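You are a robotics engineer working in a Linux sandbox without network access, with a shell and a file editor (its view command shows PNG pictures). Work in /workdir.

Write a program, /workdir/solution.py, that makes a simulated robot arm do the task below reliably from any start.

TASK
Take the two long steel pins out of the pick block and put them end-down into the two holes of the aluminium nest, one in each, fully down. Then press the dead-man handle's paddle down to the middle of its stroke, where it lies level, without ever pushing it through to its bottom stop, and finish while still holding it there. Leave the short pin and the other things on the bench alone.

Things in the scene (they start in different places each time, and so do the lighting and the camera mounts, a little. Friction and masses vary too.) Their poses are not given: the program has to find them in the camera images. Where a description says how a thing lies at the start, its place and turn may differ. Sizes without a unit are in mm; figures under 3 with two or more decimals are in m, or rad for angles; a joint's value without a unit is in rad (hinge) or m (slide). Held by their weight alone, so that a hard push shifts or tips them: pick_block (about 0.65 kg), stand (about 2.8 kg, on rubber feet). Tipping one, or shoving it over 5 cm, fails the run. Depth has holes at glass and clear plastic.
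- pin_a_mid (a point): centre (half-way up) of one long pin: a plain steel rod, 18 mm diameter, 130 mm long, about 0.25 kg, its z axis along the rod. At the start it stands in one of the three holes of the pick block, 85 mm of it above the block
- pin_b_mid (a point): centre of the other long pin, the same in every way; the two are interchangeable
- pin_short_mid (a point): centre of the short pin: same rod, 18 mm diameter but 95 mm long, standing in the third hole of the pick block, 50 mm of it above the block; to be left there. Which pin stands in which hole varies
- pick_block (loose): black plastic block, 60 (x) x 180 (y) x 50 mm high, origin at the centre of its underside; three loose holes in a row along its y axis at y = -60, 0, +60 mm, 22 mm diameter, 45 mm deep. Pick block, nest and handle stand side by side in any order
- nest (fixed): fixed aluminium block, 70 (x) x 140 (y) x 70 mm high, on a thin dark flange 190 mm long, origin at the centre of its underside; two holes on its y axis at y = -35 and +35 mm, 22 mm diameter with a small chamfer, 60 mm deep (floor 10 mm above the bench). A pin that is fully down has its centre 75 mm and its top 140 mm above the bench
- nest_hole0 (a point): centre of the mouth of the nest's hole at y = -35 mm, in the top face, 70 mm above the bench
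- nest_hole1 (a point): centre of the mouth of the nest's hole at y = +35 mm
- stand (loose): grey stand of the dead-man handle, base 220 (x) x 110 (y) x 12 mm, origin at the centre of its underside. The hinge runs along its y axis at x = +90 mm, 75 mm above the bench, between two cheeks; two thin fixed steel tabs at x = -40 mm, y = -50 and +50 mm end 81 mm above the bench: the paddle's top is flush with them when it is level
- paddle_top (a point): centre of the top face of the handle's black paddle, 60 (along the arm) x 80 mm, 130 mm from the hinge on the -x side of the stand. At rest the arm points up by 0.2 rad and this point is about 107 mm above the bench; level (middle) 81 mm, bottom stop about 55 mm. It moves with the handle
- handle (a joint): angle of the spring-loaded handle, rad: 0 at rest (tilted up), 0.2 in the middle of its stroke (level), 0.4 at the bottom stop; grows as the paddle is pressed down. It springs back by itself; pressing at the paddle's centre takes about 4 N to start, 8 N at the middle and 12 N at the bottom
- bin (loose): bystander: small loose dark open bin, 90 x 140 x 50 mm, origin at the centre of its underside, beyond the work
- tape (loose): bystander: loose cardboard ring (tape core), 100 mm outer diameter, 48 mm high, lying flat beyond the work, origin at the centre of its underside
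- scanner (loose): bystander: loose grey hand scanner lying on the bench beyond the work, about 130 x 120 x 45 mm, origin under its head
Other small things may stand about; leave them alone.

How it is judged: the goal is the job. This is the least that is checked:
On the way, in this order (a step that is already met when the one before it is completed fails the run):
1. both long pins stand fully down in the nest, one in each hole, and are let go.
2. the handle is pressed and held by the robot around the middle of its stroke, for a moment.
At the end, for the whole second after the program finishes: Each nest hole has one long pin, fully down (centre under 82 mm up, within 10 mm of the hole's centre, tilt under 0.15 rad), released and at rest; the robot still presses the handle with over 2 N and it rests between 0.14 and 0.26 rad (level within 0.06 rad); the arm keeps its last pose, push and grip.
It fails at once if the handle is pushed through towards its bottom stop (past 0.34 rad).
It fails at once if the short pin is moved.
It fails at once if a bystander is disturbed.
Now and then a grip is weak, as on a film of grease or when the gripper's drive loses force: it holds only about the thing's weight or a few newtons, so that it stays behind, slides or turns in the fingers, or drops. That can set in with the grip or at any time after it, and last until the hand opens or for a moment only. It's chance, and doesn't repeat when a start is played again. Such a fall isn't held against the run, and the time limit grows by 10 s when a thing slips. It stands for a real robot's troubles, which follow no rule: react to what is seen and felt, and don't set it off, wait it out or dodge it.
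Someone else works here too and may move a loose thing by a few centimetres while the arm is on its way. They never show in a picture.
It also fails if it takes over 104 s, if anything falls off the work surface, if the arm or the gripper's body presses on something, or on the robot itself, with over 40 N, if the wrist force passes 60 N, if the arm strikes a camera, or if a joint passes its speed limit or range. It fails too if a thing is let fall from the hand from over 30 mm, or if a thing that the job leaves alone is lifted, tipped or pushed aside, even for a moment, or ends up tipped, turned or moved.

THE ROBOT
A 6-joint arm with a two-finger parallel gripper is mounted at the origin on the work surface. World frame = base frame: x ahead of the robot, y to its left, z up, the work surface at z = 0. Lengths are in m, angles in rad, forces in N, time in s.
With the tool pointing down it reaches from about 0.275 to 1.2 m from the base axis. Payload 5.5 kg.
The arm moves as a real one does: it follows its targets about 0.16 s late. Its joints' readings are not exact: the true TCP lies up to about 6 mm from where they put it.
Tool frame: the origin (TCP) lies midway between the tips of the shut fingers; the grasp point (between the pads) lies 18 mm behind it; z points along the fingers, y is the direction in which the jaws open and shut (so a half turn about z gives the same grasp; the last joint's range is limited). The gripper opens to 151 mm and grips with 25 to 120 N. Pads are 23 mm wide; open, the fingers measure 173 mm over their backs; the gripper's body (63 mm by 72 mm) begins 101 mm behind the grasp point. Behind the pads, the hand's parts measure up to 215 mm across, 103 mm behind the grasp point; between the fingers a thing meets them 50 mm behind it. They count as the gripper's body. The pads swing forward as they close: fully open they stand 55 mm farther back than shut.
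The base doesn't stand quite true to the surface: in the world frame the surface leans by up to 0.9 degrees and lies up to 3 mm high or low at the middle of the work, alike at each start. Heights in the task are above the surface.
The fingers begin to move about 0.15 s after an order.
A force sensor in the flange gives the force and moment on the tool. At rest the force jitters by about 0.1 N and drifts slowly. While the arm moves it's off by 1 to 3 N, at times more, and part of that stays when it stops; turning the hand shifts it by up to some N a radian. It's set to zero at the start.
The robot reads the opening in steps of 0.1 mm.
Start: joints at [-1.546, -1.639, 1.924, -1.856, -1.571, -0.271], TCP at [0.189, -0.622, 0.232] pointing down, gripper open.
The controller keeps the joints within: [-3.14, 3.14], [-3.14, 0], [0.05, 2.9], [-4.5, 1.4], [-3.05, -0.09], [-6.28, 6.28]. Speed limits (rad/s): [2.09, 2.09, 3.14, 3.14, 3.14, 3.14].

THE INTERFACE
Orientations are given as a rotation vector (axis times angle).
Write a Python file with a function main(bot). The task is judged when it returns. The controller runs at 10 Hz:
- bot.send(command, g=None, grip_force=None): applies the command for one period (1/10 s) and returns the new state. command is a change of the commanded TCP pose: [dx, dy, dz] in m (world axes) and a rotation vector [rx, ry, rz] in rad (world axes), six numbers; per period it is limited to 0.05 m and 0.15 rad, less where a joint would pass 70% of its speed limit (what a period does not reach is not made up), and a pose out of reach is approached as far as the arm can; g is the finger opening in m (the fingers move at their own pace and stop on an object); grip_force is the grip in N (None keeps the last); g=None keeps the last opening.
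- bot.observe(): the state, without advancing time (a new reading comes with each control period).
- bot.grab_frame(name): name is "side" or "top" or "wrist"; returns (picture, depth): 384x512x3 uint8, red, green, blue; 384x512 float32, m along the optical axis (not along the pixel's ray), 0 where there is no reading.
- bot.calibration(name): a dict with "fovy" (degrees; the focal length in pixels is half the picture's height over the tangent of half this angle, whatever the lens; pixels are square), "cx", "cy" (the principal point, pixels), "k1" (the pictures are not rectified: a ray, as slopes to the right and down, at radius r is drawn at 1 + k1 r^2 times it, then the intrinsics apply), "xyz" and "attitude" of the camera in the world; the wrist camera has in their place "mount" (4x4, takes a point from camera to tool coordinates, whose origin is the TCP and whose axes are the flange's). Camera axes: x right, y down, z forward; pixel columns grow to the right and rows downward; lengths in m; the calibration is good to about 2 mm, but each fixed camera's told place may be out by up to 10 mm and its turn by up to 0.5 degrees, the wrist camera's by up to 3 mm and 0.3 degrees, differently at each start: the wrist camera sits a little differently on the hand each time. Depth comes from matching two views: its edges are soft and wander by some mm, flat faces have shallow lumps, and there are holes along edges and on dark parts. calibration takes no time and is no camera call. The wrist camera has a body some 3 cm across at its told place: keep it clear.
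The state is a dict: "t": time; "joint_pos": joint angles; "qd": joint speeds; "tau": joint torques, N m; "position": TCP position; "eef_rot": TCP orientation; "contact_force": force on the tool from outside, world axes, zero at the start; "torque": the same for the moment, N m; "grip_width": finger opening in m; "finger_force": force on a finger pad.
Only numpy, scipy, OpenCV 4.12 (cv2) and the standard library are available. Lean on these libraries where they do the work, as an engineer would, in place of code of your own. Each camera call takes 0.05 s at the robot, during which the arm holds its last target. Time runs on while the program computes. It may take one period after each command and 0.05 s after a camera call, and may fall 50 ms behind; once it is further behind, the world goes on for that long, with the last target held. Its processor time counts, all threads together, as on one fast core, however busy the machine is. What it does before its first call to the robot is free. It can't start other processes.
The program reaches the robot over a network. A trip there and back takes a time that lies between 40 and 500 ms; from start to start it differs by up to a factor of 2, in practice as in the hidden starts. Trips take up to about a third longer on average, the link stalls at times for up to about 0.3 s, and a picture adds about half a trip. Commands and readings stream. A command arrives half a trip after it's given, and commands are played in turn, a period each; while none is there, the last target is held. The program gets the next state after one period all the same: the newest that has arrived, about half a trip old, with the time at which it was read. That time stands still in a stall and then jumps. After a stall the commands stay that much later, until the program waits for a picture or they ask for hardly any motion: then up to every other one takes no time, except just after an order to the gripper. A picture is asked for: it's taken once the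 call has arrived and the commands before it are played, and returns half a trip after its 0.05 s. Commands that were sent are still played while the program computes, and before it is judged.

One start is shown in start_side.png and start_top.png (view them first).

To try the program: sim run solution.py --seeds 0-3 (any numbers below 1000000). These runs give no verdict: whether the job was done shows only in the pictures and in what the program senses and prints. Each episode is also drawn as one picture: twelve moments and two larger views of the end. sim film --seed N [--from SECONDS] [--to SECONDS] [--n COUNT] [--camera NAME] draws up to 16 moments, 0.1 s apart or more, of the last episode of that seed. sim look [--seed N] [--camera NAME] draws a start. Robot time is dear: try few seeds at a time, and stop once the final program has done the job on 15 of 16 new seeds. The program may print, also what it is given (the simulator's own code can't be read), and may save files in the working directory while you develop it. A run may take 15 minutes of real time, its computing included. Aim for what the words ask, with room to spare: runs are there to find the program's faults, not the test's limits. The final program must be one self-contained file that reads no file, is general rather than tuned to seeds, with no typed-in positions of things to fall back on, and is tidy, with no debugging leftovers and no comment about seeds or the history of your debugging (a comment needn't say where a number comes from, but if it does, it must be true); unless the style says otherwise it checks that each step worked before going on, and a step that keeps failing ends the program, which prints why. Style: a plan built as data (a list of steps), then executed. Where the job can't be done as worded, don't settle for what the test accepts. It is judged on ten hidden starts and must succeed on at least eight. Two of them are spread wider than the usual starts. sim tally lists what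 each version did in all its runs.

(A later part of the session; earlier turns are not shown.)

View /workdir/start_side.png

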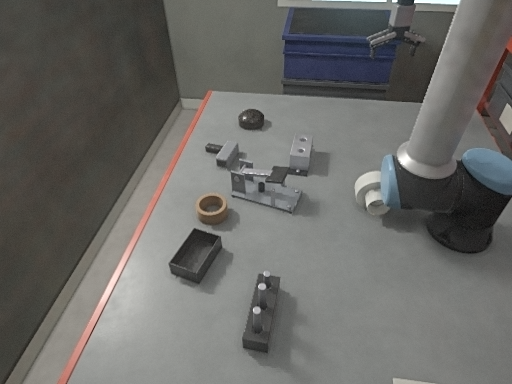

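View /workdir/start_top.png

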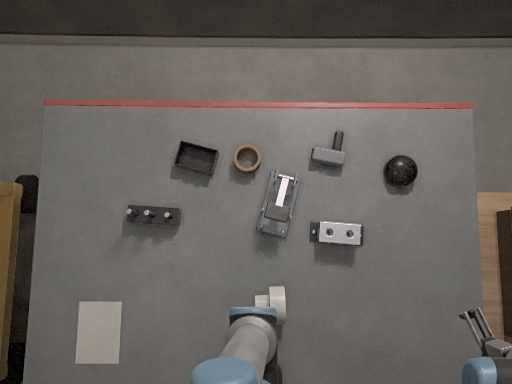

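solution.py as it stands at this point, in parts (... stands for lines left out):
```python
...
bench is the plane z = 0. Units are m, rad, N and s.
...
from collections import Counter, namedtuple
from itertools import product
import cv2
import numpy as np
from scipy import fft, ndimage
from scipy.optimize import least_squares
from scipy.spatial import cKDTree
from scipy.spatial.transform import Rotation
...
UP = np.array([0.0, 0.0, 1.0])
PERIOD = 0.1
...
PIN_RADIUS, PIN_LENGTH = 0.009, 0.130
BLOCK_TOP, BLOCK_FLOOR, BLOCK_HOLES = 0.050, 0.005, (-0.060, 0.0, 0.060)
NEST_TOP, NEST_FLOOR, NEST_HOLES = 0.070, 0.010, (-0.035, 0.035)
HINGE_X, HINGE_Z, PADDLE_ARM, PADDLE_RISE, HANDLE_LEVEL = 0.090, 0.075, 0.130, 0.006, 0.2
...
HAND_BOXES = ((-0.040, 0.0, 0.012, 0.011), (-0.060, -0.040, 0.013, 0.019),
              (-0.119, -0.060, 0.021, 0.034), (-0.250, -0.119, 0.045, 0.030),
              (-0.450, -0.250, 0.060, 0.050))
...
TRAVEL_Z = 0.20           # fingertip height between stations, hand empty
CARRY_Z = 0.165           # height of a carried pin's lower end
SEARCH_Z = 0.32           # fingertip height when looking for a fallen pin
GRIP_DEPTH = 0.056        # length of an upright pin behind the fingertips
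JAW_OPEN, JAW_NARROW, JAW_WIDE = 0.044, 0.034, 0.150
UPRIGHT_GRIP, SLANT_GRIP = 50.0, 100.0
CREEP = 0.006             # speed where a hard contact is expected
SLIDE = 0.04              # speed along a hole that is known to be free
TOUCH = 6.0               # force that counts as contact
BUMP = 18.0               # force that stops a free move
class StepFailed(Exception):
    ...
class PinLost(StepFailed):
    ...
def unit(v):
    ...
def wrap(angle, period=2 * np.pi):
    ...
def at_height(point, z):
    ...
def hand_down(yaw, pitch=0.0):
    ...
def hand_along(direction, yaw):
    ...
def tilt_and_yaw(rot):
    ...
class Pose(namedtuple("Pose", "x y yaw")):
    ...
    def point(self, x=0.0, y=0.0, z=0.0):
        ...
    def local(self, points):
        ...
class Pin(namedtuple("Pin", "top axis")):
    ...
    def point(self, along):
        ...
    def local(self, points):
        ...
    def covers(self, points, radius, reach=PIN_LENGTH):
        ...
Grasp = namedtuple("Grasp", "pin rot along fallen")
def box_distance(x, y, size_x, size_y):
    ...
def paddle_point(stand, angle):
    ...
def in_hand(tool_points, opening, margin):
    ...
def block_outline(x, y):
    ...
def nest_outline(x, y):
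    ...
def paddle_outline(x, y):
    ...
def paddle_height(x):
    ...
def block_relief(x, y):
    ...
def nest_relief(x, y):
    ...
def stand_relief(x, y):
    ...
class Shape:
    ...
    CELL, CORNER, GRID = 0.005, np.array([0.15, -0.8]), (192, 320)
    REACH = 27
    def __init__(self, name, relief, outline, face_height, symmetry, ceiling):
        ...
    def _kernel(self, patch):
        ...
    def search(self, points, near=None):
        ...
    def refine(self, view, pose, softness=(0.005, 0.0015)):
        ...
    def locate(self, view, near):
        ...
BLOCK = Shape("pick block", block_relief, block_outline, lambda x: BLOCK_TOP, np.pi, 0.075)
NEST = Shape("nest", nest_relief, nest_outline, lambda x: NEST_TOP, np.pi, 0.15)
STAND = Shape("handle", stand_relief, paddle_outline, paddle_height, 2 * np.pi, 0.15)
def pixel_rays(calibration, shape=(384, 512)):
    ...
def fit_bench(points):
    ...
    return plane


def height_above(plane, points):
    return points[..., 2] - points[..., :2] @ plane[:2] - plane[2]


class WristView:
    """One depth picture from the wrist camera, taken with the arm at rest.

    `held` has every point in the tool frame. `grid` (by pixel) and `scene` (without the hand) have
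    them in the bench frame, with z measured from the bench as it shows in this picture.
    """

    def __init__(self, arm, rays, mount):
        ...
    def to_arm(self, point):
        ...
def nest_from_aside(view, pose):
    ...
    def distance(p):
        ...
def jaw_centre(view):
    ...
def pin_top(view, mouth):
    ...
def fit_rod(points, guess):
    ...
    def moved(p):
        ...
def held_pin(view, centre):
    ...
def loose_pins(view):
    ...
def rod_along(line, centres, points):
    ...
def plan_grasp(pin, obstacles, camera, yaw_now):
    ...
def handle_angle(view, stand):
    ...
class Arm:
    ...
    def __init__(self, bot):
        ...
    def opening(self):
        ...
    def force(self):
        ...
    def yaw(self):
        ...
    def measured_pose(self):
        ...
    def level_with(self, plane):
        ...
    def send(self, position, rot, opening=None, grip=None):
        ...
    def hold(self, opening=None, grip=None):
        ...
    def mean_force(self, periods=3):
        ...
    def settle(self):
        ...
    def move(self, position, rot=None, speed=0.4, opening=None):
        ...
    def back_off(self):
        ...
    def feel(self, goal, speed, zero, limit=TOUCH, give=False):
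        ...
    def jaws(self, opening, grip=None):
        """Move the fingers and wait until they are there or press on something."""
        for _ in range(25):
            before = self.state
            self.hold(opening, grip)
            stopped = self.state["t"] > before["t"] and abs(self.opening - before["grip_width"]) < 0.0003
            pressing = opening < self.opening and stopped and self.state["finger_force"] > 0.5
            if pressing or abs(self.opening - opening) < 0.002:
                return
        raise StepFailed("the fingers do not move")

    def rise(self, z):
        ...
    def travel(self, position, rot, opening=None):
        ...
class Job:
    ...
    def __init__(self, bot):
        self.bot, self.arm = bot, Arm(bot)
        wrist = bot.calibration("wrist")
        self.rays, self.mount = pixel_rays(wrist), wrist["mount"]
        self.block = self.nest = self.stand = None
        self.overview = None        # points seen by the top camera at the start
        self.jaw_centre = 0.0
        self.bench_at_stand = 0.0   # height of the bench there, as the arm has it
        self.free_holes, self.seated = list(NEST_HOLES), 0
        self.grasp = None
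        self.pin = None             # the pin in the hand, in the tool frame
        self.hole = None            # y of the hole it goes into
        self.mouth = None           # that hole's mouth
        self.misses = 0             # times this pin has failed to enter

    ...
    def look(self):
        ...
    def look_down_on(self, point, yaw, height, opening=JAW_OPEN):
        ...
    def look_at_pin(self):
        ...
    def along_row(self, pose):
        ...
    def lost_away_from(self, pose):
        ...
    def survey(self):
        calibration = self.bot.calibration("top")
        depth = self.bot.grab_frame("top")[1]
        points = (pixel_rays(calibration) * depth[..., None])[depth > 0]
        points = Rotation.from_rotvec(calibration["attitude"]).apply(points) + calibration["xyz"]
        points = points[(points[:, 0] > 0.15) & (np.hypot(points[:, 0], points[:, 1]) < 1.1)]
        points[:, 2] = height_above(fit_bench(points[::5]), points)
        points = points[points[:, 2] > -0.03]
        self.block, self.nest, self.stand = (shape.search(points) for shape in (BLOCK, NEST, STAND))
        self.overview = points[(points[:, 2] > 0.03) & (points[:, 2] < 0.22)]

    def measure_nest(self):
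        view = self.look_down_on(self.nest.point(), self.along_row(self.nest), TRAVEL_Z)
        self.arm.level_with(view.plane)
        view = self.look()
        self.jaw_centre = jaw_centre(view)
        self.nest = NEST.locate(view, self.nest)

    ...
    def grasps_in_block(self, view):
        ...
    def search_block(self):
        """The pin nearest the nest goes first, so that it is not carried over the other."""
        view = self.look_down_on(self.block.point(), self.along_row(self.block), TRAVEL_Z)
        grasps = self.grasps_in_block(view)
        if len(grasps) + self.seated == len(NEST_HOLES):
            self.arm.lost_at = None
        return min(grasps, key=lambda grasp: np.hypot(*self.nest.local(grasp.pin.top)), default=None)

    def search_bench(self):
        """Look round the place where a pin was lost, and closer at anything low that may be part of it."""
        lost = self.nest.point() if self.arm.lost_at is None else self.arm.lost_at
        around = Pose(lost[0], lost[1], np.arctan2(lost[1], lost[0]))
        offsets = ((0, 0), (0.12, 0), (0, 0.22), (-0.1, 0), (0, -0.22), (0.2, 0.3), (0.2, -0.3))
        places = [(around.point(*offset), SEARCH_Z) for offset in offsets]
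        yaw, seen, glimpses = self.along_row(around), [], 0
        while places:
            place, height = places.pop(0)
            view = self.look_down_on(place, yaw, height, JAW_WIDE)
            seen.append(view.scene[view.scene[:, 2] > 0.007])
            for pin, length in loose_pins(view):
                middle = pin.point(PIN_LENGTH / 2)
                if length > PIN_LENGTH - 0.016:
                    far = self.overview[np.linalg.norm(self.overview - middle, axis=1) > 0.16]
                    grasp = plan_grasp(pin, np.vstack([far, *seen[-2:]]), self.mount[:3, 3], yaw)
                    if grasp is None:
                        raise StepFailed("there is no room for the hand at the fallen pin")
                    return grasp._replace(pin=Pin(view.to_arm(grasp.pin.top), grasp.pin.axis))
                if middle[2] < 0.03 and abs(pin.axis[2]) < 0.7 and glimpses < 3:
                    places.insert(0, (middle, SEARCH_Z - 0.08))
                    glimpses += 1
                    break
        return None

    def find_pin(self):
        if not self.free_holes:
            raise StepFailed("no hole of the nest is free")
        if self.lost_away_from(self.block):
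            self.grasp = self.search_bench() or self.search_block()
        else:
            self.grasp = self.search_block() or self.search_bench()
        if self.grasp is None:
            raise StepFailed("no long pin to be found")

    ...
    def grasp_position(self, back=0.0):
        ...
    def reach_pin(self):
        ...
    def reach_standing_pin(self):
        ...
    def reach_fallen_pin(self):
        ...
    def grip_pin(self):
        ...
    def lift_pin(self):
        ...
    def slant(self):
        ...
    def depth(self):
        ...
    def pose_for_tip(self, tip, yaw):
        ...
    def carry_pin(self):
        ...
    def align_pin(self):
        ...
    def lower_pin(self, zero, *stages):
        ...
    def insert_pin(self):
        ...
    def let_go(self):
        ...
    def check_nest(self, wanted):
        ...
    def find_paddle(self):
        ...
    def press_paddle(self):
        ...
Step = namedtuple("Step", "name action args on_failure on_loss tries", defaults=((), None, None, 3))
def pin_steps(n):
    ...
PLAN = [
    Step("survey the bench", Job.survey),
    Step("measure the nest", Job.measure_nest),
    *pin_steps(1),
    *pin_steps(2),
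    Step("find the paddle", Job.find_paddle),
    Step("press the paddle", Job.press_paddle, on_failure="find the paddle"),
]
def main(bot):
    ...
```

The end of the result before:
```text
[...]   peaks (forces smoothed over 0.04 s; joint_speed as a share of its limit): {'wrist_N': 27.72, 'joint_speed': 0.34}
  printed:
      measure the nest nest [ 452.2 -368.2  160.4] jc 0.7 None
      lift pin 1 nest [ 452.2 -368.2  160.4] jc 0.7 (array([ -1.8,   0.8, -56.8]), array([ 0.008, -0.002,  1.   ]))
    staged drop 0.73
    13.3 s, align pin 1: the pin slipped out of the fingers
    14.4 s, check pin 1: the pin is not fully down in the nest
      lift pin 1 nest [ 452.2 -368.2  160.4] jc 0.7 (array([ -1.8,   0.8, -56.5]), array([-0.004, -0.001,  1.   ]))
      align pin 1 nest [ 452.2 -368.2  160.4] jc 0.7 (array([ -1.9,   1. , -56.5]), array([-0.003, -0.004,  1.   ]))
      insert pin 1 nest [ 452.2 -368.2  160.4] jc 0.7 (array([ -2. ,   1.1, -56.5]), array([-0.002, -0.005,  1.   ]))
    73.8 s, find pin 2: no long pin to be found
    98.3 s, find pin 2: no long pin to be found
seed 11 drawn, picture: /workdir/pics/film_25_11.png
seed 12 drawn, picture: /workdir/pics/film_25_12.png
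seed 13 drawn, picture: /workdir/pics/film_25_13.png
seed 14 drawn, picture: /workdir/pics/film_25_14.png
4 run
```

```bash
cd /workdir; python3 -c "
import pickle,cv2,numpy as np
d=pickle.load(open('data/r_89556.pkl','rb'))
for st,c,g,s in d['L']:
    if 26<s['t']<32.2: print(st,s['t'],(c[:3]*1000).round(1),s['position'].round(4),s['contact_force'].round(1),round(s['finger_force'],1),round(s['grip_width'],4))
R=[]
for f in (89556,72268,61456):
    F=pickle.load(open('data/r_%d.pkl'%f,'rb'))['F']; R.append(np.hstack([F[i]['f'][0][...,::-1] for i in (-3,-2,-1)]))
cv2.imwrite('m.png',np.vstack(R))"; sim film --seed 14 --from 12 --to 15 --n 8 --camera side
```

View /workdir/m.png

View /workdir/pics/film_25_14.png

```text
reach pin 1 26.0583 [0. 0. 0.] [ 0.6128 -0.1921  0.0965] [-0.   0.8 -0.6] 0.0 0.034
reach pin 1 26.1583 [0. 0. 0.] [ 0.6128 -0.1922  0.0822] [ 1.1  0.3 -0. ] 0.0 0.034
reach pin 1 26.25 [0. 0. 0.] [ 0.6127 -0.1922  0.0746] [ 0.2 -0.5 -0.8] 0.0 0.034
reach pin 1 26.35 [0. 0. 0.] [ 0.6127 -0.1923  0.0714] [ 0.9 -0.   0.1] 0.0 0.034
reach pin 1 26.4583 [0. 0. 0.] [ 0.6128 -0.1924  0.0705] [0.7 0.1 0.7] 0.0 0.034
reach pin 1 26.875 [ 0.   0.7 -0.9] [ 0.6129 -0.1925  0.0702] [1.  0.1 0.3] 0.0 0.034
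reach pin 1 26.9583 [ 0.   1.8 -2.4] [ 0.6129 -0.1925  0.0702] [ 0.7 -0.1  0.3] 0.0 0.034
reach pin 1 27.075 [ 0.   2.8 -3.7] [ 0.6129 -0.1922  0.0699] [ 1.  -0.5  0.6] 0.0 0.034
reach pin 1 27.1667 [ 0.   3.5 -4.7] [ 0.6129 -0.1914  0.0687] [ 0.9 -0.   0.7] 0.0 0.034
reach pin 1 27.2667 [-0.   4.1 -5.4] [ 0.613  -0.1895  0.0662] [ 1.3 -0.1  1.2] 0.0 0.034
reach pin 1 27.35 [-0.   4.4 -5.8] [ 0.613  -0.1872  0.0633] [0.5 0.1 0.3] 0.0 0.034
reach pin 1 27.475 [-0.1  4.5 -5.9] [ 0.613  -0.1829  0.0576] [ 0.5 -0.2  0.4] 0.0 0.034
reach pin 1 27.575 [-0.1  4.4 -5.8] [ 0.613  -0.1789  0.0523] [-0.2 -0.6 -0.7] 0.0 0.034
reach pin 1 27.65 [-0.1  4.  -5.4] [ 0.613  -0.1758  0.0483] [ 0.5 -1.4  0.7] 0.0 0.034
reach pin 1 27.7667 [-0.1  3.5 -4.7] [ 0.6129 -0.1708  0.0417] [0.3 0.5 0.8] 0.0 0.034
reach pin 1 27.8667 [-0.1  2.8 -3.7] [ 0.6128 -0.1665  0.036 ] [2.  0.2 0.8] 0.0 0.034
reach pin 1 27.9667 [-0.1  1.8 -2.4] [ 0.6126 -0.1626  0.0308] [-0.1  0.3  0.4] 0.0 0.034
reach pin 1 28.05 [-0.   0.6 -0.9] [ 0.6125 -0.1596  0.0269] [0.1 0.4 0.5] 0.0 0.034
reach pin 1 28.1667 [0. 0. 0.] [ 0.6123 -0.1564  0.0226] [0.8 0.1 0.4] 0.0 0.034
reach pin 1 28.2667 [0. 0. 0.] [ 0.6122 -0.1546  0.0203] [0.4 0.1 1. ] 0.0 0.034
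reach pin 1 28.375 [0. 0. 0.] [ 0.6122 -0.1538  0.0192] [0.4 0.5 1. ] 0.0 0.034
reach pin 1 28.45 [0. 0. 0.] [ 0.6122 -0.1536  0.0189] [0.4 0.5 1. ] 0.0 0.034
reach pin 1 28.5583 [0. 0. 0.] [ 0.6122 -0.1535  0.0188] [0.1 0.7 1. ] 0.0 0.034
reach pin 1 28.6667 [0. 0. 0.] [ 0.6122 -0.1535  0.0188] [0.2 0.5 1.1] 0.0 0.034
reach pin 1 28.7583 [-0.   0.4 -0.5] [ 0.6122 -0.1535  0.0188] [-0.2  0.7  1.2] 0.0 0.034
reach pin 1 28.8667 [-0.   0.4 -0.5] [ 0.6122 -0.1535  0.0188] [0.1 0.6 1.2] 0.0 0.034
reach pin 1 28.975 [-0.   0.4 -0.5] [ 0.6123 -0.1534  0.0186] [0.1 0.4 1.2] 0.0 0.034
reach pin 1 29.0667 [-0.   0.4 -0.5] [ 0.6122 -0.1531  0.0183] [0.3 0.3 1.1] 0.0 0.034
reach pin 1 29.1667 [-0.   0.4 -0.5] [ 0.6122 -0.1528  0.0178] [-0.   0.6  0.7] 0.0 0.034
reach pin 1 29.2667 [-0.   0.4 -0.5] [ 0.6122 -0.1524  0.0174] [0.3 0.1 0.8] 0.0 0.034
reach pin 1 29.3583 [-0.   0.4 -0.5] [ 0.6122 -0.1521  0.017 ] [0.2 0.1 1.2] 0.0 0.034
reach pin 1 29.4667 [-0.   0.4 -0.5] [ 0.6121 -0.1517  0.0165] [ 0.6 -0.1  1.6] 0.0 0.034
reach pin 1 29.5667 [-0.   0.4 -0.5] [ 0.6121 -0.1513  0.016 ] [ 0.5 -0.2  1.2] 0.0 0.034
reach pin 1 29.65 [-0.   0.4 -0.5] [ 0.6121 -0.151   0.0156] [ 0.3 -0.1  1.2] 0.0 0.034
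reach pin 1 29.7667 [-0.   0.4 -0.5] [ 0.6121 -0.1505  0.0151] [0.3 0.1 0.8] 0.0 0.034
reach pin 1 29.8667 [-0.   0.4 -0.5] [ 0.612  -0.1501  0.0146] [0.7 0.1 1. ] 0.0 0.034
reach pin 1 29.9667 [-0.   0.4 -0.5] [ 0.612  -0.1498  0.0141] [ 0.7 -0.   1.1] 0.0 0.034
reach pin 1 30.0667 [-0.   0.4 -0.5] [ 0.612  -0.1494  0.0137] [-0.   0.1  0.7] 0.0 0.034
reach pin 1 30.1667 [-0.   0.4 -0.5] [ 0.612  -0.149   0.0132] [0.1 0.3 0.8] 0.0 0.034
reach pin 1 30.2583 [-0.   0.4 -0.5] [ 0.612  -0.1487  0.0128] [0.2 0.1 0.8] 0.0 0.034
reach pin 1 30.3667 [-0.   0.4 -0.5] [ 0.6119 -0.1483  0.0123] [ 0.1 -0.2  1. ] 0.0 0.034
reach pin 1 30.4667 [-0.   0.4 -0.5] [ 0.6119 -0.1479  0.0118] [0.5 0.2 1.3] 0.0 0.034
reach pin 1 30.5667 [-0.   0.4 -0.5] [ 0.6119 -0.1475  0.0114] [ 0.9 -0.2  1.9] 0.3 0.034
reach pin 1 30.6667 [-0.   0.4 -0.5] [ 0.612  -0.1474  0.011 ] [-0.6 -2.8  6.1] 2.6 0.034
reach pin 1 30.7583 [ 0.2 -1.3  1.6] [ 0.6121 -0.1473  0.0108] [-3.2 -5.3 12.8] 5.9 0.034
reach pin 1 30.8667 [ 0.  -0.6  0.8] [ 0.6122 -0.1473  0.0106] [-6.8 -8.2 21.6] 10.3 0.034
reach pin 1 30.9667 [ 0.  -0.6  0.8] [ 0.6121 -0.1474  0.0108] [-5.  -5.6 14.9] 7.0 0.034
grip pin 1 31.0667 [0. 0. 0.] [ 0.612  -0.1476  0.0112] [-0.9 -1.1  3.7] 1.5 0.034
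grip pin 1 31.1667 [0. 0. 0.] [ 0.612  -0.1479  0.0117] [0.5 0.9 0.9] 0.0 0.034
grip pin 1 31.275 [ 0.3 -2.6  3.2] [ 0.6121 -0.1484  0.0123] [0.6 0.5 0.6] 0.0 0.034
grip pin 1 31.375 [ 0.6 -6.6  8.3] [ 0.6121 -0.1485  0.0125] [0.5 0.3 0.3] 0.0 0.0197
grip pin 1 31.4667 [ 0.7 -9.1 11.4] [ 0.612  -0.1491  0.0133] [0.7 0.9 0.2] 0.0 0.0326
grip pin 1 31.575 [  0.6 -10.   12.4] [ 0.6122 -0.1523  0.0174] [ 0.7  0.6 -0.8] 0.0 0.034
grip pin 1 31.65 [ 0.4 -9.2 11.4] [ 0.6126 -0.1568  0.023 ] [ 0.6  0.8 -0.1] 0.0 0.034
grip pin 1 31.7667 [ 0.2 -6.8  8.3] [ 0.6135 -0.1664  0.0348] [0.4 0.7 0.8] 0.0 0.034
grip pin 1 31.8667 [ 0.1 -2.6  3.2] [ 0.6142 -0.1758  0.0464] [0.3 0.6 0.7] 0.0 0.034
find pin 1 31.9667 [-0.   0.1  4.6] [ 0.6147 -0.1846  0.0572] [ 2.1 -0.1  0.5] 0.0 0.034
find pin 1 32.05 [-0.   0.2 12.5] [ 0.6149 -0.1903  0.0641] [ 0.8 -0.1  1. ] 0.0 0.034
find pin 1 32.1667 [-0.1  0.3 18. ] [ 0.6149 -0.1943  0.0703] [ 0.8 -0.3  0.5] 0.0 0.034
picture: /workdir/pics/part_0_14.png
```

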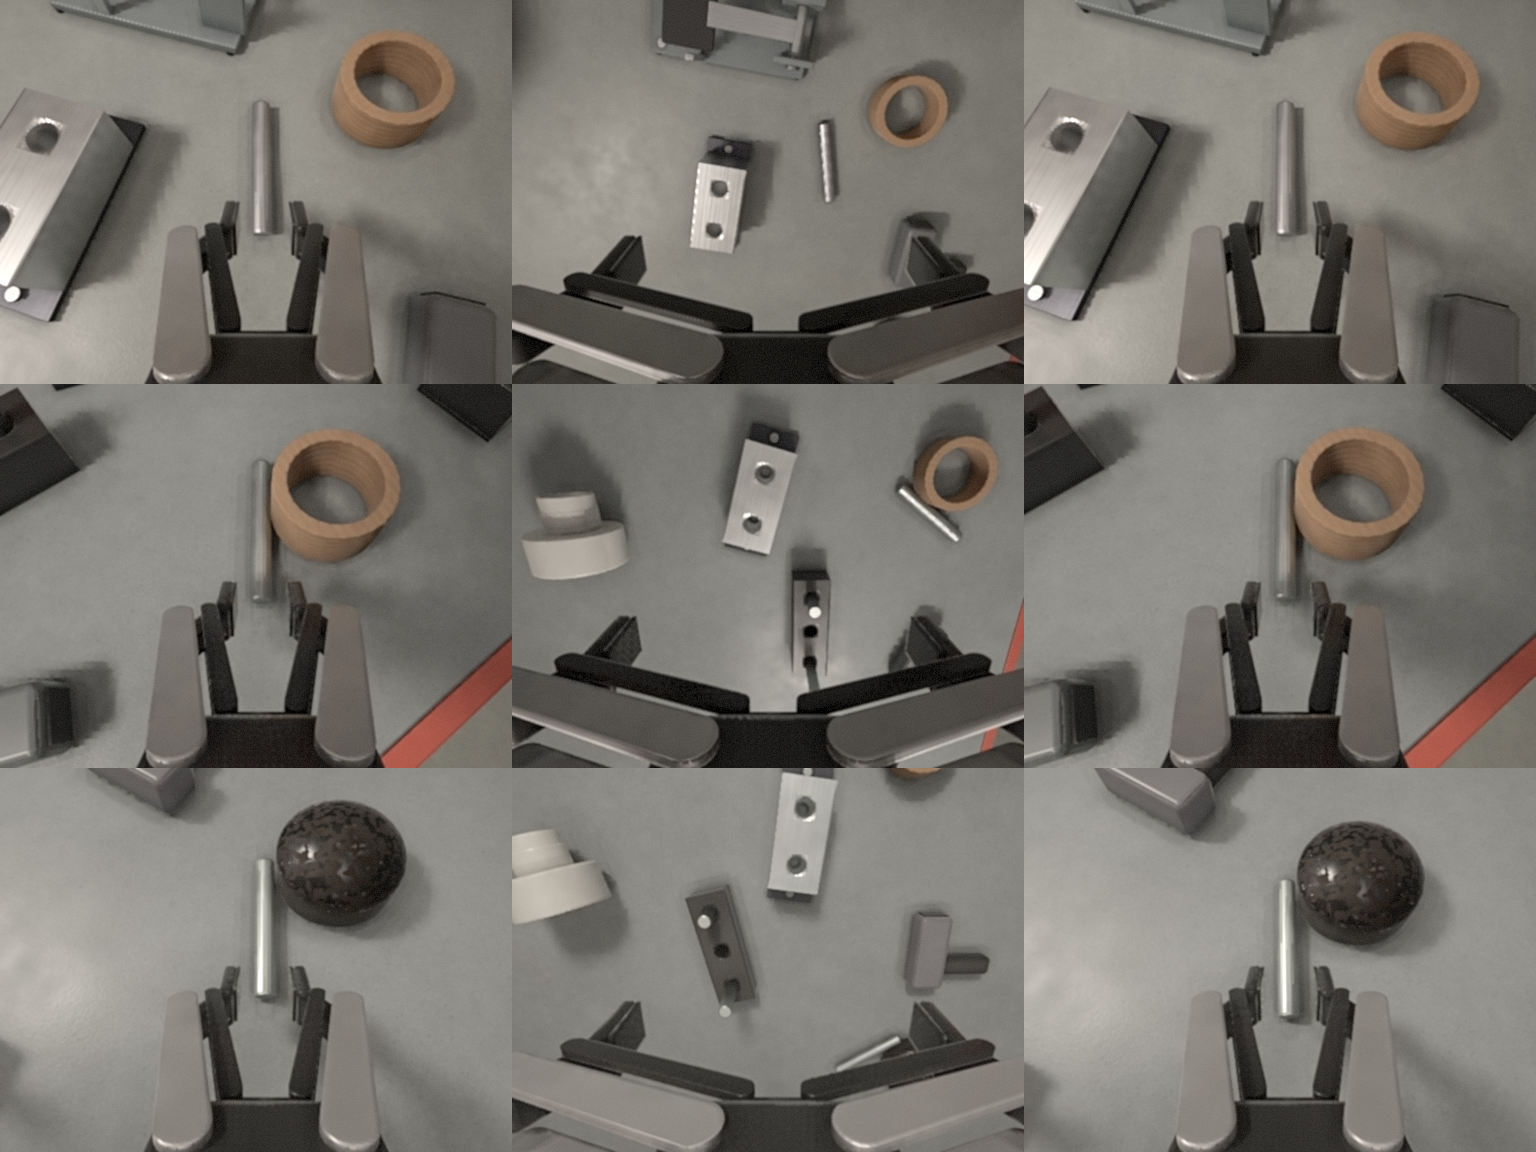

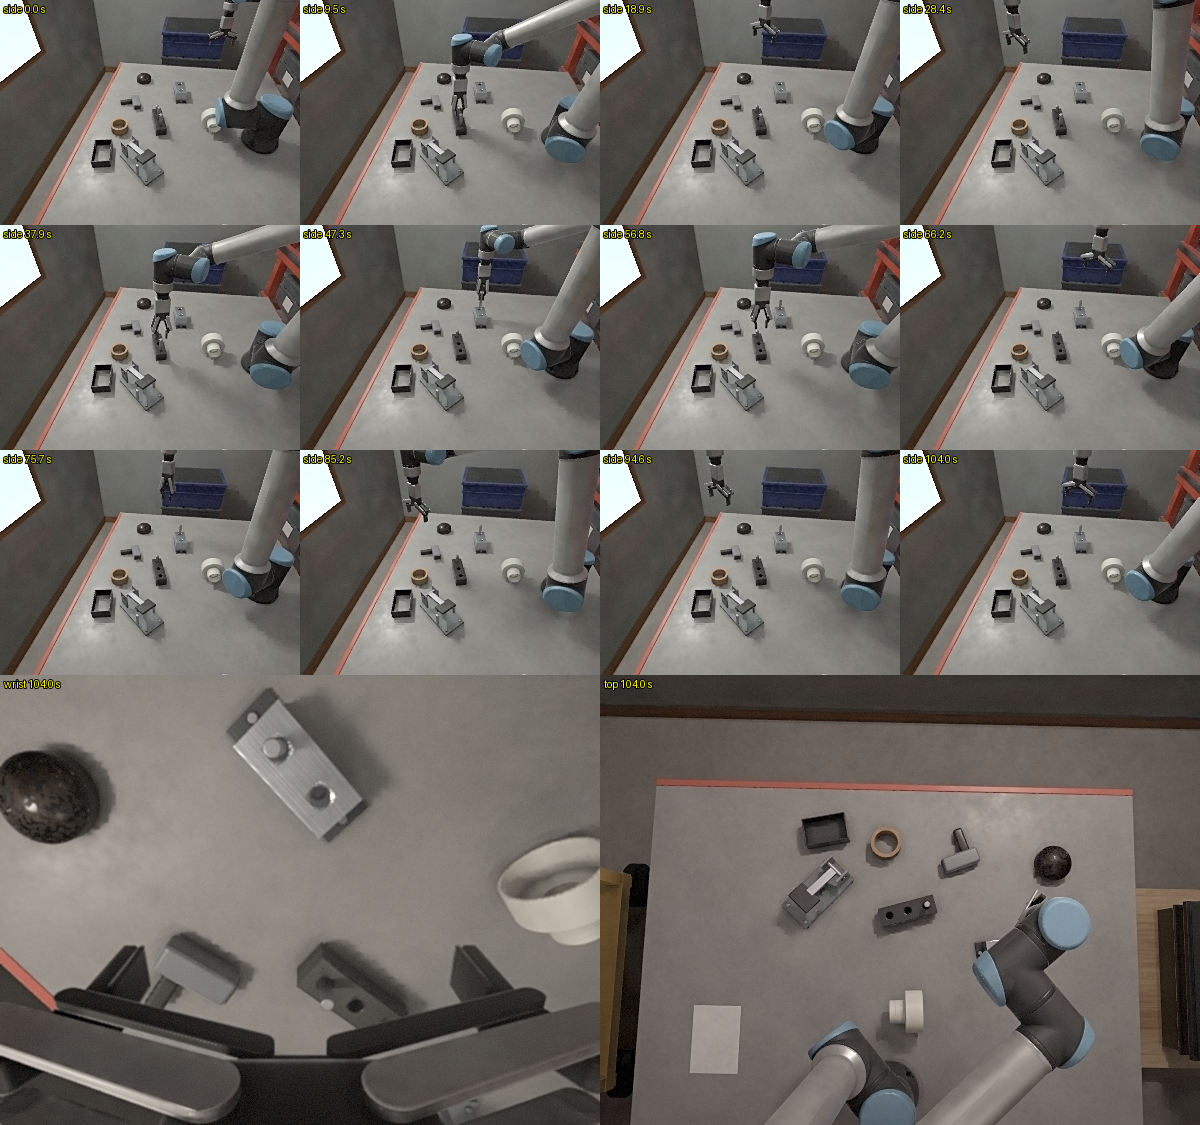

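View /workdir/pics/part_0_14.png

```bash
cd /workdir; python3 -c "
import pickle,cv2,numpy as np,lib
R=[]
for f in (40486,44059,91729,14391):
    d=pickle.load(open('data/r_%d.pkl'%f,'rb')); F=d['F']; H=[]
    for i in (0,-1):
        dp=F[i]['f'][1]; P=lib.cloud(dp,d['cal']['top']); w=(dp>0).astype(float); H.append(cv2.blur(P[...,2]*w,(3,3))/np.maximum(cv2.blur(w,(3,3)),1e-3))
    D=H[1]-H[0]; print(D[110:200,60:130].std()); R.append(cv2.resize(lib.cmap(D,-.02,.02)[80:340,60:460],None,fx=2,fy=2,interpolation=0))
cv2.imwrite('m.png',np.vstack([np.hstack(R[:2]),np.hstack(R[2:])]))"
```

View /workdir/m.png

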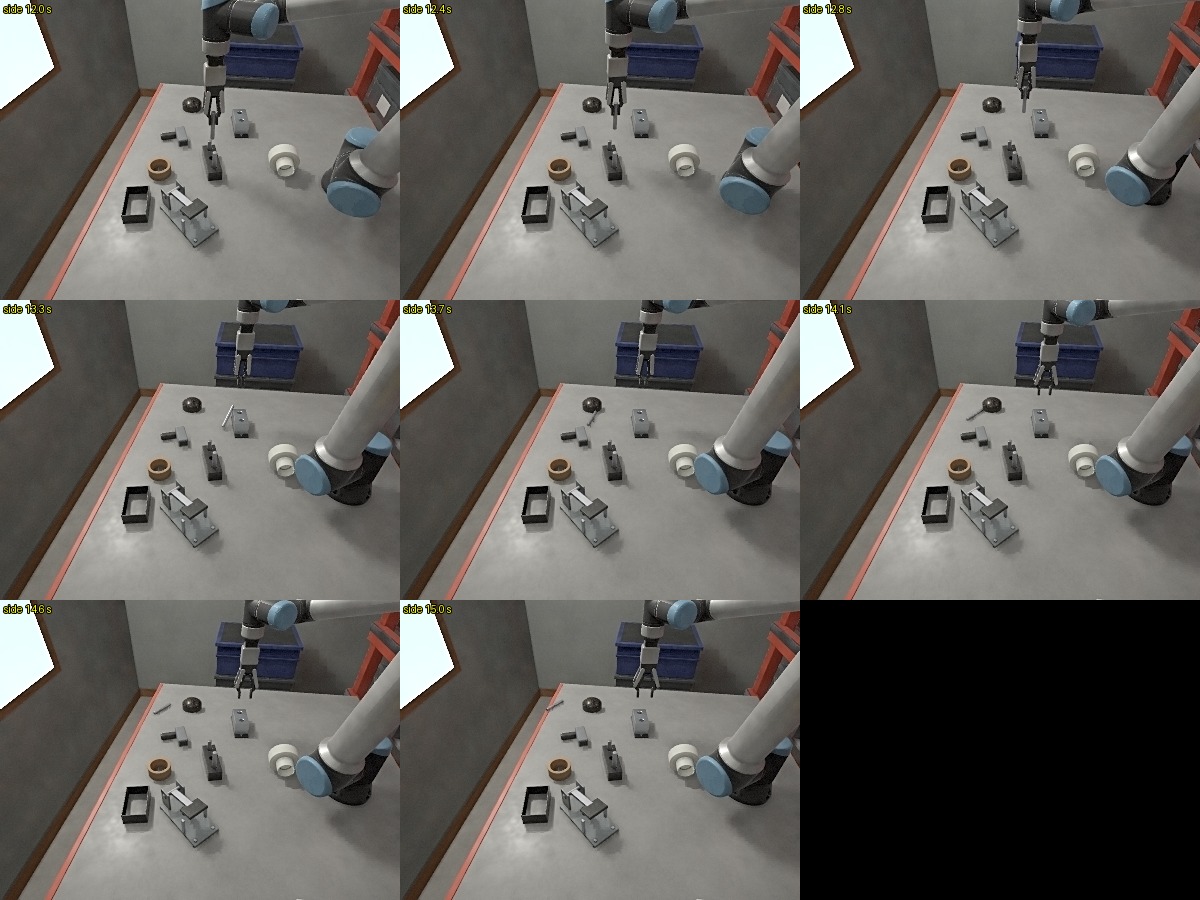

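```text
0.0023717625394768863
0.002190762738755982
0.0021165778967661758
0.0023398193546332125
```

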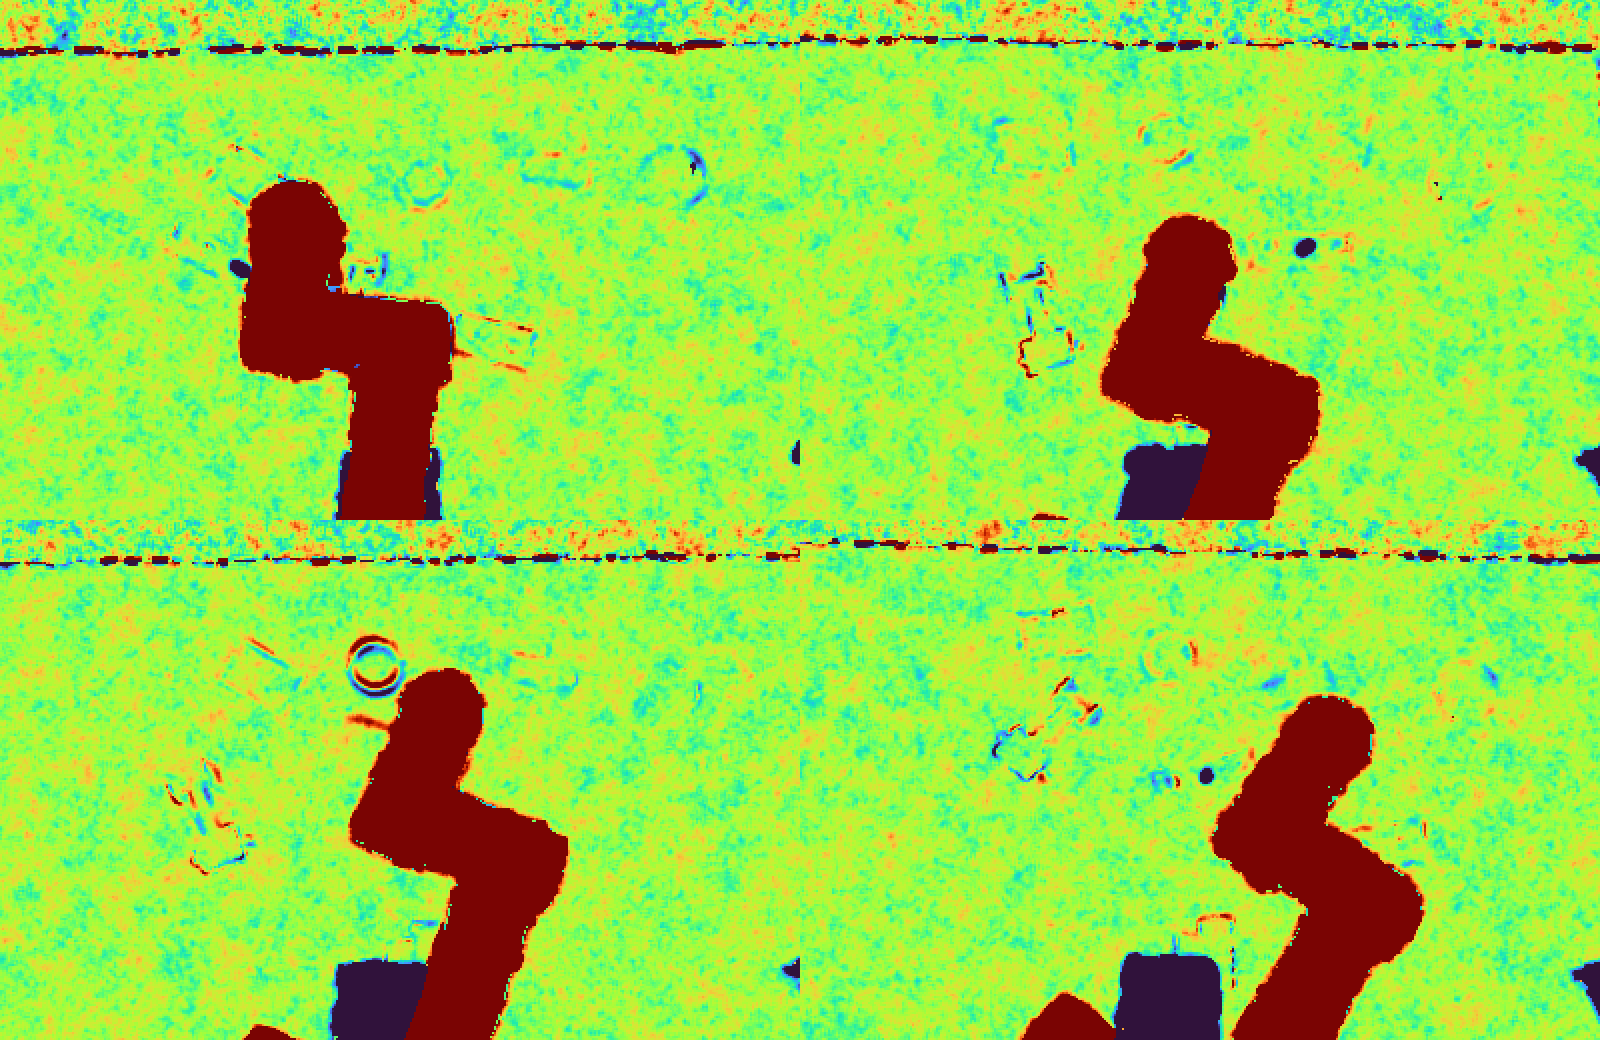

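```bash
cd /workdir; python3 - <<'E'
s=open('solution.py').read()
def rep(a,b):
    global s
    assert s.count(a)==1,a
    s=s.replace(a,b)
rep('''        """Move the fingers and wait until they are there or press on something."""
        for _ in range(25):''','''        """Move the fingers and wait until they are there or have stopped on something."""
        start = self.opening
        for _ in range(25):''')
rep('''            pressing = opening < self.opening and stopped and self.state["finger_force"] > 0.5
            if pressing or abs(self.opening - opening) < 0.002:''','''            if (stopped and self.opening < start - 0.004) or abs(self.opening - opening) < 0.002:''')
rep('''class WristView:''','''def top_view(bot):
    """The top camera's points by pixel, z measured from the bench, and which are over the work area."""
    calibration = bot.calibration("top")
    depth = bot.grab_frame("top")[1]
    turn = Rotation.from_rotvec(calibration["attitude"]).as_matrix()
    grid = (pixel_rays(calibration) * depth[..., None]) @ turn.T + calibration["xyz"]
    valid = (depth > 0) & (grid[..., 0] > 0.15) & (np.hypot(grid[..., 0], grid[..., 1]) < 1.1)
    grid[..., 2] = height_above(fit_bench(grid[valid][::5]), grid)
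    return grid, valid & (grid[..., 2] > -0.03)


def new_low_things(before, now):
    """Places where something about as low as a lying pin shows in one top view but not in an earlier one."""
    old, new = (cv2.medianBlur(np.where(valid, grid[..., 2], 1.0).astype(np.float32), 3)
                for grid, valid in (before, now))
    square = np.ones((3, 3))
    fresh = now[1] & (new > cv2.dilate(old, square) + 0.006) & (new > 0.008) & (cv2.dilate(new, square) < 0.04)
    labels, count = ndimage.label(fresh, square)
    sizes = np.bincount(labels.ravel(), minlength=count + 1)[1:]
    return [now[0][labels == i + 1].mean(axis=0) for i in np.argsort(-sizes)[:2] if sizes[i] > 30]


class WristView:''')
a=s.index('''        calibration = self.bot.calibration("top")'''); b=s.index("    def measure_nest")
s=s[:a]+'''        grid, valid = self.first_view = top_view(self.bot)
        self.block, self.nest, self.stand = (shape.search(grid[valid]) for shape in (BLOCK, NEST, STAND))

'''+s[b:]
rep("        self.overview = None        # points seen by the top camera at the start\n","        self.first_view = None      # the top camera's view at the start\n")
a=s.index("    def search_bench"); b=s.index("    def find_pin")
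s=s[:a]+'''    def places_to_search(self, lost):
        """Where the pin was lost, then where the top camera sees something new, then round about."""
        yield lost.point()
        yield from new_low_things(self.first_view, top_view(self.bot))
        for offset in ((0.1, 0.15), (-0.1, 0.15), (-0.1, -0.15), (0.1, -0.15)):
            yield lost.point(*offset)
        yield from new_low_things(self.first_view, top_view(self.bot))

    def search_bench(self):
        """Look for a fallen pin, and again from closer at anything low that may be part of one."""
        x, y, _ = self.nest.point() if self.arm.lost_at is None else self.arm.lost_at
        lost = Pose(x, y, np.arctan2(y, x))
        yaw = self.along_row(lost)
        for place in self.places_to_search(lost):
            for height in (SEARCH_Z, SEARCH_Z - 0.08):
                view = self.look_down_on(place, yaw, height, JAW_WIDE)
                pins = loose_pins(view)
                if pins and pins[0][1] > PIN_LENGTH - 0.016:
                    return self.grasp_for_fallen(pins[0][0], view)
                middles = [pin.point(PIN_LENGTH / 2) for pin, _ in pins if abs(pin.axis[2]) < 0.7]
                place = next((middle for middle in middles if middle[2] < 0.03), None)
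                if place is None:
                    break
        return None

    def grasp_for_fallen(self, pin, view):
        """Obstacles are what the wrist camera sees and, farther off, what the top camera saw."""
        grid, valid = self.first_view
        far = np.linalg.norm(grid - pin.point(PIN_LENGTH / 2), axis=2) > 0.16
        obstacles = np.vstack([view.scene[view.scene[:, 2] > 0.007],
                               grid[valid & far & (grid[..., 2] > 0.03) & (grid[..., 2] < 0.22)]])
        grasp = plan_grasp(pin, obstacles, self.mount[:3, 3], self.arm.yaw)
        if grasp is None:
            raise StepFailed("there is no room for the hand at the fallen pin")
        return grasp._replace(pin=Pin(view.to_arm(grasp.pin.top), grasp.pin.axis))

'''+s[b:]
open('solution.py','w').write(s)
E
python3 -c "
import pickle,numpy as np
d=pickle.load(open('data/r_61456.pkl','rb')); L=d['L']
i=np.argmax([np.linalg.norm(l[3]['contact_force']) for l in L])
for st,c,g,s in L[i-7:i+3]: print(st,s['t'],(c[:3]*1000).round(1),s['position'].round(4),s['contact_force'].round(1))"
(cat solution.py wrap.py hook2.py; echo "DROP='carry pin 1'") > dev.py; sim run dev.py --seeds 11-13 | cut -c1-700 | tee o.txt
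```

```text
reach pin 1 65.1833 [ 0.4  0.1 -0.5] [ 0.6549 -0.4791  0.0172] [ 0.7 -2.7 -0.3]
reach pin 1 65.2917 [ 0.4  0.1 -0.5] [ 0.6553 -0.479   0.0167] [ 0.4 -2.4 -0. ]
reach pin 1 65.3917 [ 0.4  0.1 -0.5] [ 0.6557 -0.4789  0.0163] [ 0.3 -2.4 -0.2]
reach pin 1 65.4833 [ 0.4  0.1 -0.5] [ 0.656  -0.4787  0.0159] [ 0.1 -3.  -0.3]
reach pin 1 65.5833 [ 0.4  0.1 -0.5] [ 0.6564 -0.4787  0.0155] [-4.1 -2.6  3.6]
reach pin 1 65.6917 [-1.3 -0.5  1.7] [ 0.6567 -0.4788  0.0152] [-12.5  -1.5  12.8]
reach pin 1 65.7917 [-0.6 -0.2  0.8] [ 0.657  -0.4789  0.015 ] [-22.2   1.3  22.7]
reach pin 1 65.8833 [-0.6 -0.2  0.8] [ 0.6571 -0.479   0.015 ] [-27.3   2.9  28.3]
grip pin 1 65.9917 [0. 0. 0.] [ 0.6567 -0.4789  0.0154] [-4.7 -1.7  5.5]
grip pin 1 66.0833 [0. 0. 0.] [ 0.6562 -0.4788  0.0159] [ 1.  -2.8 -0.6]
seed 11: ran (19.82 s, 1.58 s of it while the program computed)
  peaks (forces smoothed over 0.04 s; joint_speed as a share of its limit): {'wrist_N': 5.79, 'joint_speed': 0.32}
  printed:
      measure the nest nest [ 435.4 -177.3 -252.5] jc 1.3 None
      lift pin 1 nest [ 435.4 -177.3 -252.5] jc 1.3 (array([ -1.5,   1.2, -56.5]), array([0.006, 0.005, 1.   ]))
    staged drop 0.21
    15.4 s, carry pin 1: the pin slipped out of the fingers
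    15.4 s, check pin 1: the pin did not get to the nest
    16.9 s, find pin 1: there is no room for the hand at the fallen pin
    17.5 s, find pin 1: there is no room for the hand at the fallen pin
    18.0 s, find pin 1: there is no room for the hand at the fallen pin
    giving up: 'find pin 1' failed 3 times
    survey bench@0.0 measure nest@0.0 find1@4.1 reach1@7.9 grip1@11.2 lift1@12.1 carry1@13.0 check1@15.4 find1@15.4 find1@16.9 find1@17.5
    data/r_14224.pkl
seed 12: ran (65.08 s, 2.4 s of it while the program computed)
  peaks (forces smoothed over 0.04 s; joint_speed as a share of its limit): {'wrist_N': 21.53, 'joint_speed': 0.48}
  printed:
      measure the nest nest [ 519.8   -6.8 -258.1] jc 0.1 None
    14.2 s, lift pin 1: the grip is too weak to carry the pin
      lift pin 1 nest [ 519.8   -6.8 -258.1] jc 0.1 (array([ -1.7,  -0.1, -56.5]), array([ 0.018, -0.006,  1.   ]))
    staged drop 0.55
    22.7 s, align pin 1: the pin slipped out of the fingers
    23.7 s, check pin 1: the pin is not fully down in the nest
      grasp [ 0.806 -0.069  0.009] [-0.62  0.78 -0.  ] 0.02 [-0.4   0.5  -0.77]
    37.5 s, grip pin 1: the fingers did not close on the pin
      grasp [ 0.803 -0.066  0.006] [-0.61  0.79  0.  ] 0.02 [-0.4   0.51 -0.77]
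    50.6 s, grip pin 1: the fingers did not close on the pin
      grasp [ 0.802 -0.066  0.006] [-0.61  0.79 -0.  ] 0.02 [-0.39  0.51 -0.77]
    63.6 s, grip pin 1: the fingers did not close on the pin
    giving up: 'grip pin 1' failed 3 times
    survey bench@0.0 measure nest@0.0 find1@5.0 reach1@7.4 grip1@10.8 lift1@11.7 find1@14.2 reach1@15.2 grip1@18.5 lift1@19.4 carry1@20.3 align1@22.6 check1@22.7 find1@23.7 reach1@25.3 grip1@35.5 find1@37.5 reach1@40.3 grip1@48.6 find1@50.6 reach1@53.4 grip1@61.6
    data/r_21816.pkl
seed 13: ran (29.94 s, 2.77 s of it while the program computed)
  peaks (forces smoothed over 0.04 s; joint_speed as a share of its limit): {'wrist_N': 6.03, 'joint_speed': 0.31}
  printed:
      measure the nest nest [ 601.6  -76.  -344. ] jc 2.0 None
      lift pin 1 nest [ 601.6  -76.  -344. ] jc 2.0 (array([ -2.2,   2.1, -56.7]), array([0.014, 0.   , 1.   ]))
    staged drop 0.33
    14.7 s, align pin 1: the pin slipped out of the fingers
    15.8 s, check pin 1: the pin is not fully down in the nest
    19.7 s, find pin 1: there is no room for the hand at the fallen pin
    23.9 s, find pin 1: there is no room for the hand at the fallen pin
    28.1 s, find pin 1: there is no room for the hand at the fallen pin
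    giving up: 'find pin 1' failed 3 times
    survey bench@0.0 measure nest@0.0 find1@4.1 reach1@6.6 grip1@10.1 lift1@11.1 carry1@12.1 align1@14.6 check1@14.7 find1@15.8 find1@19.7 find1@23.9
    data/r_89297.pkl
seed 11 drawn, picture: /workdir/pics/film_28_11.png
seed 12 drawn, picture: /workdir/pics/film_28_12.png
seed 13 drawn, picture: /workdir/pics/film_28_13.png
3 run
```

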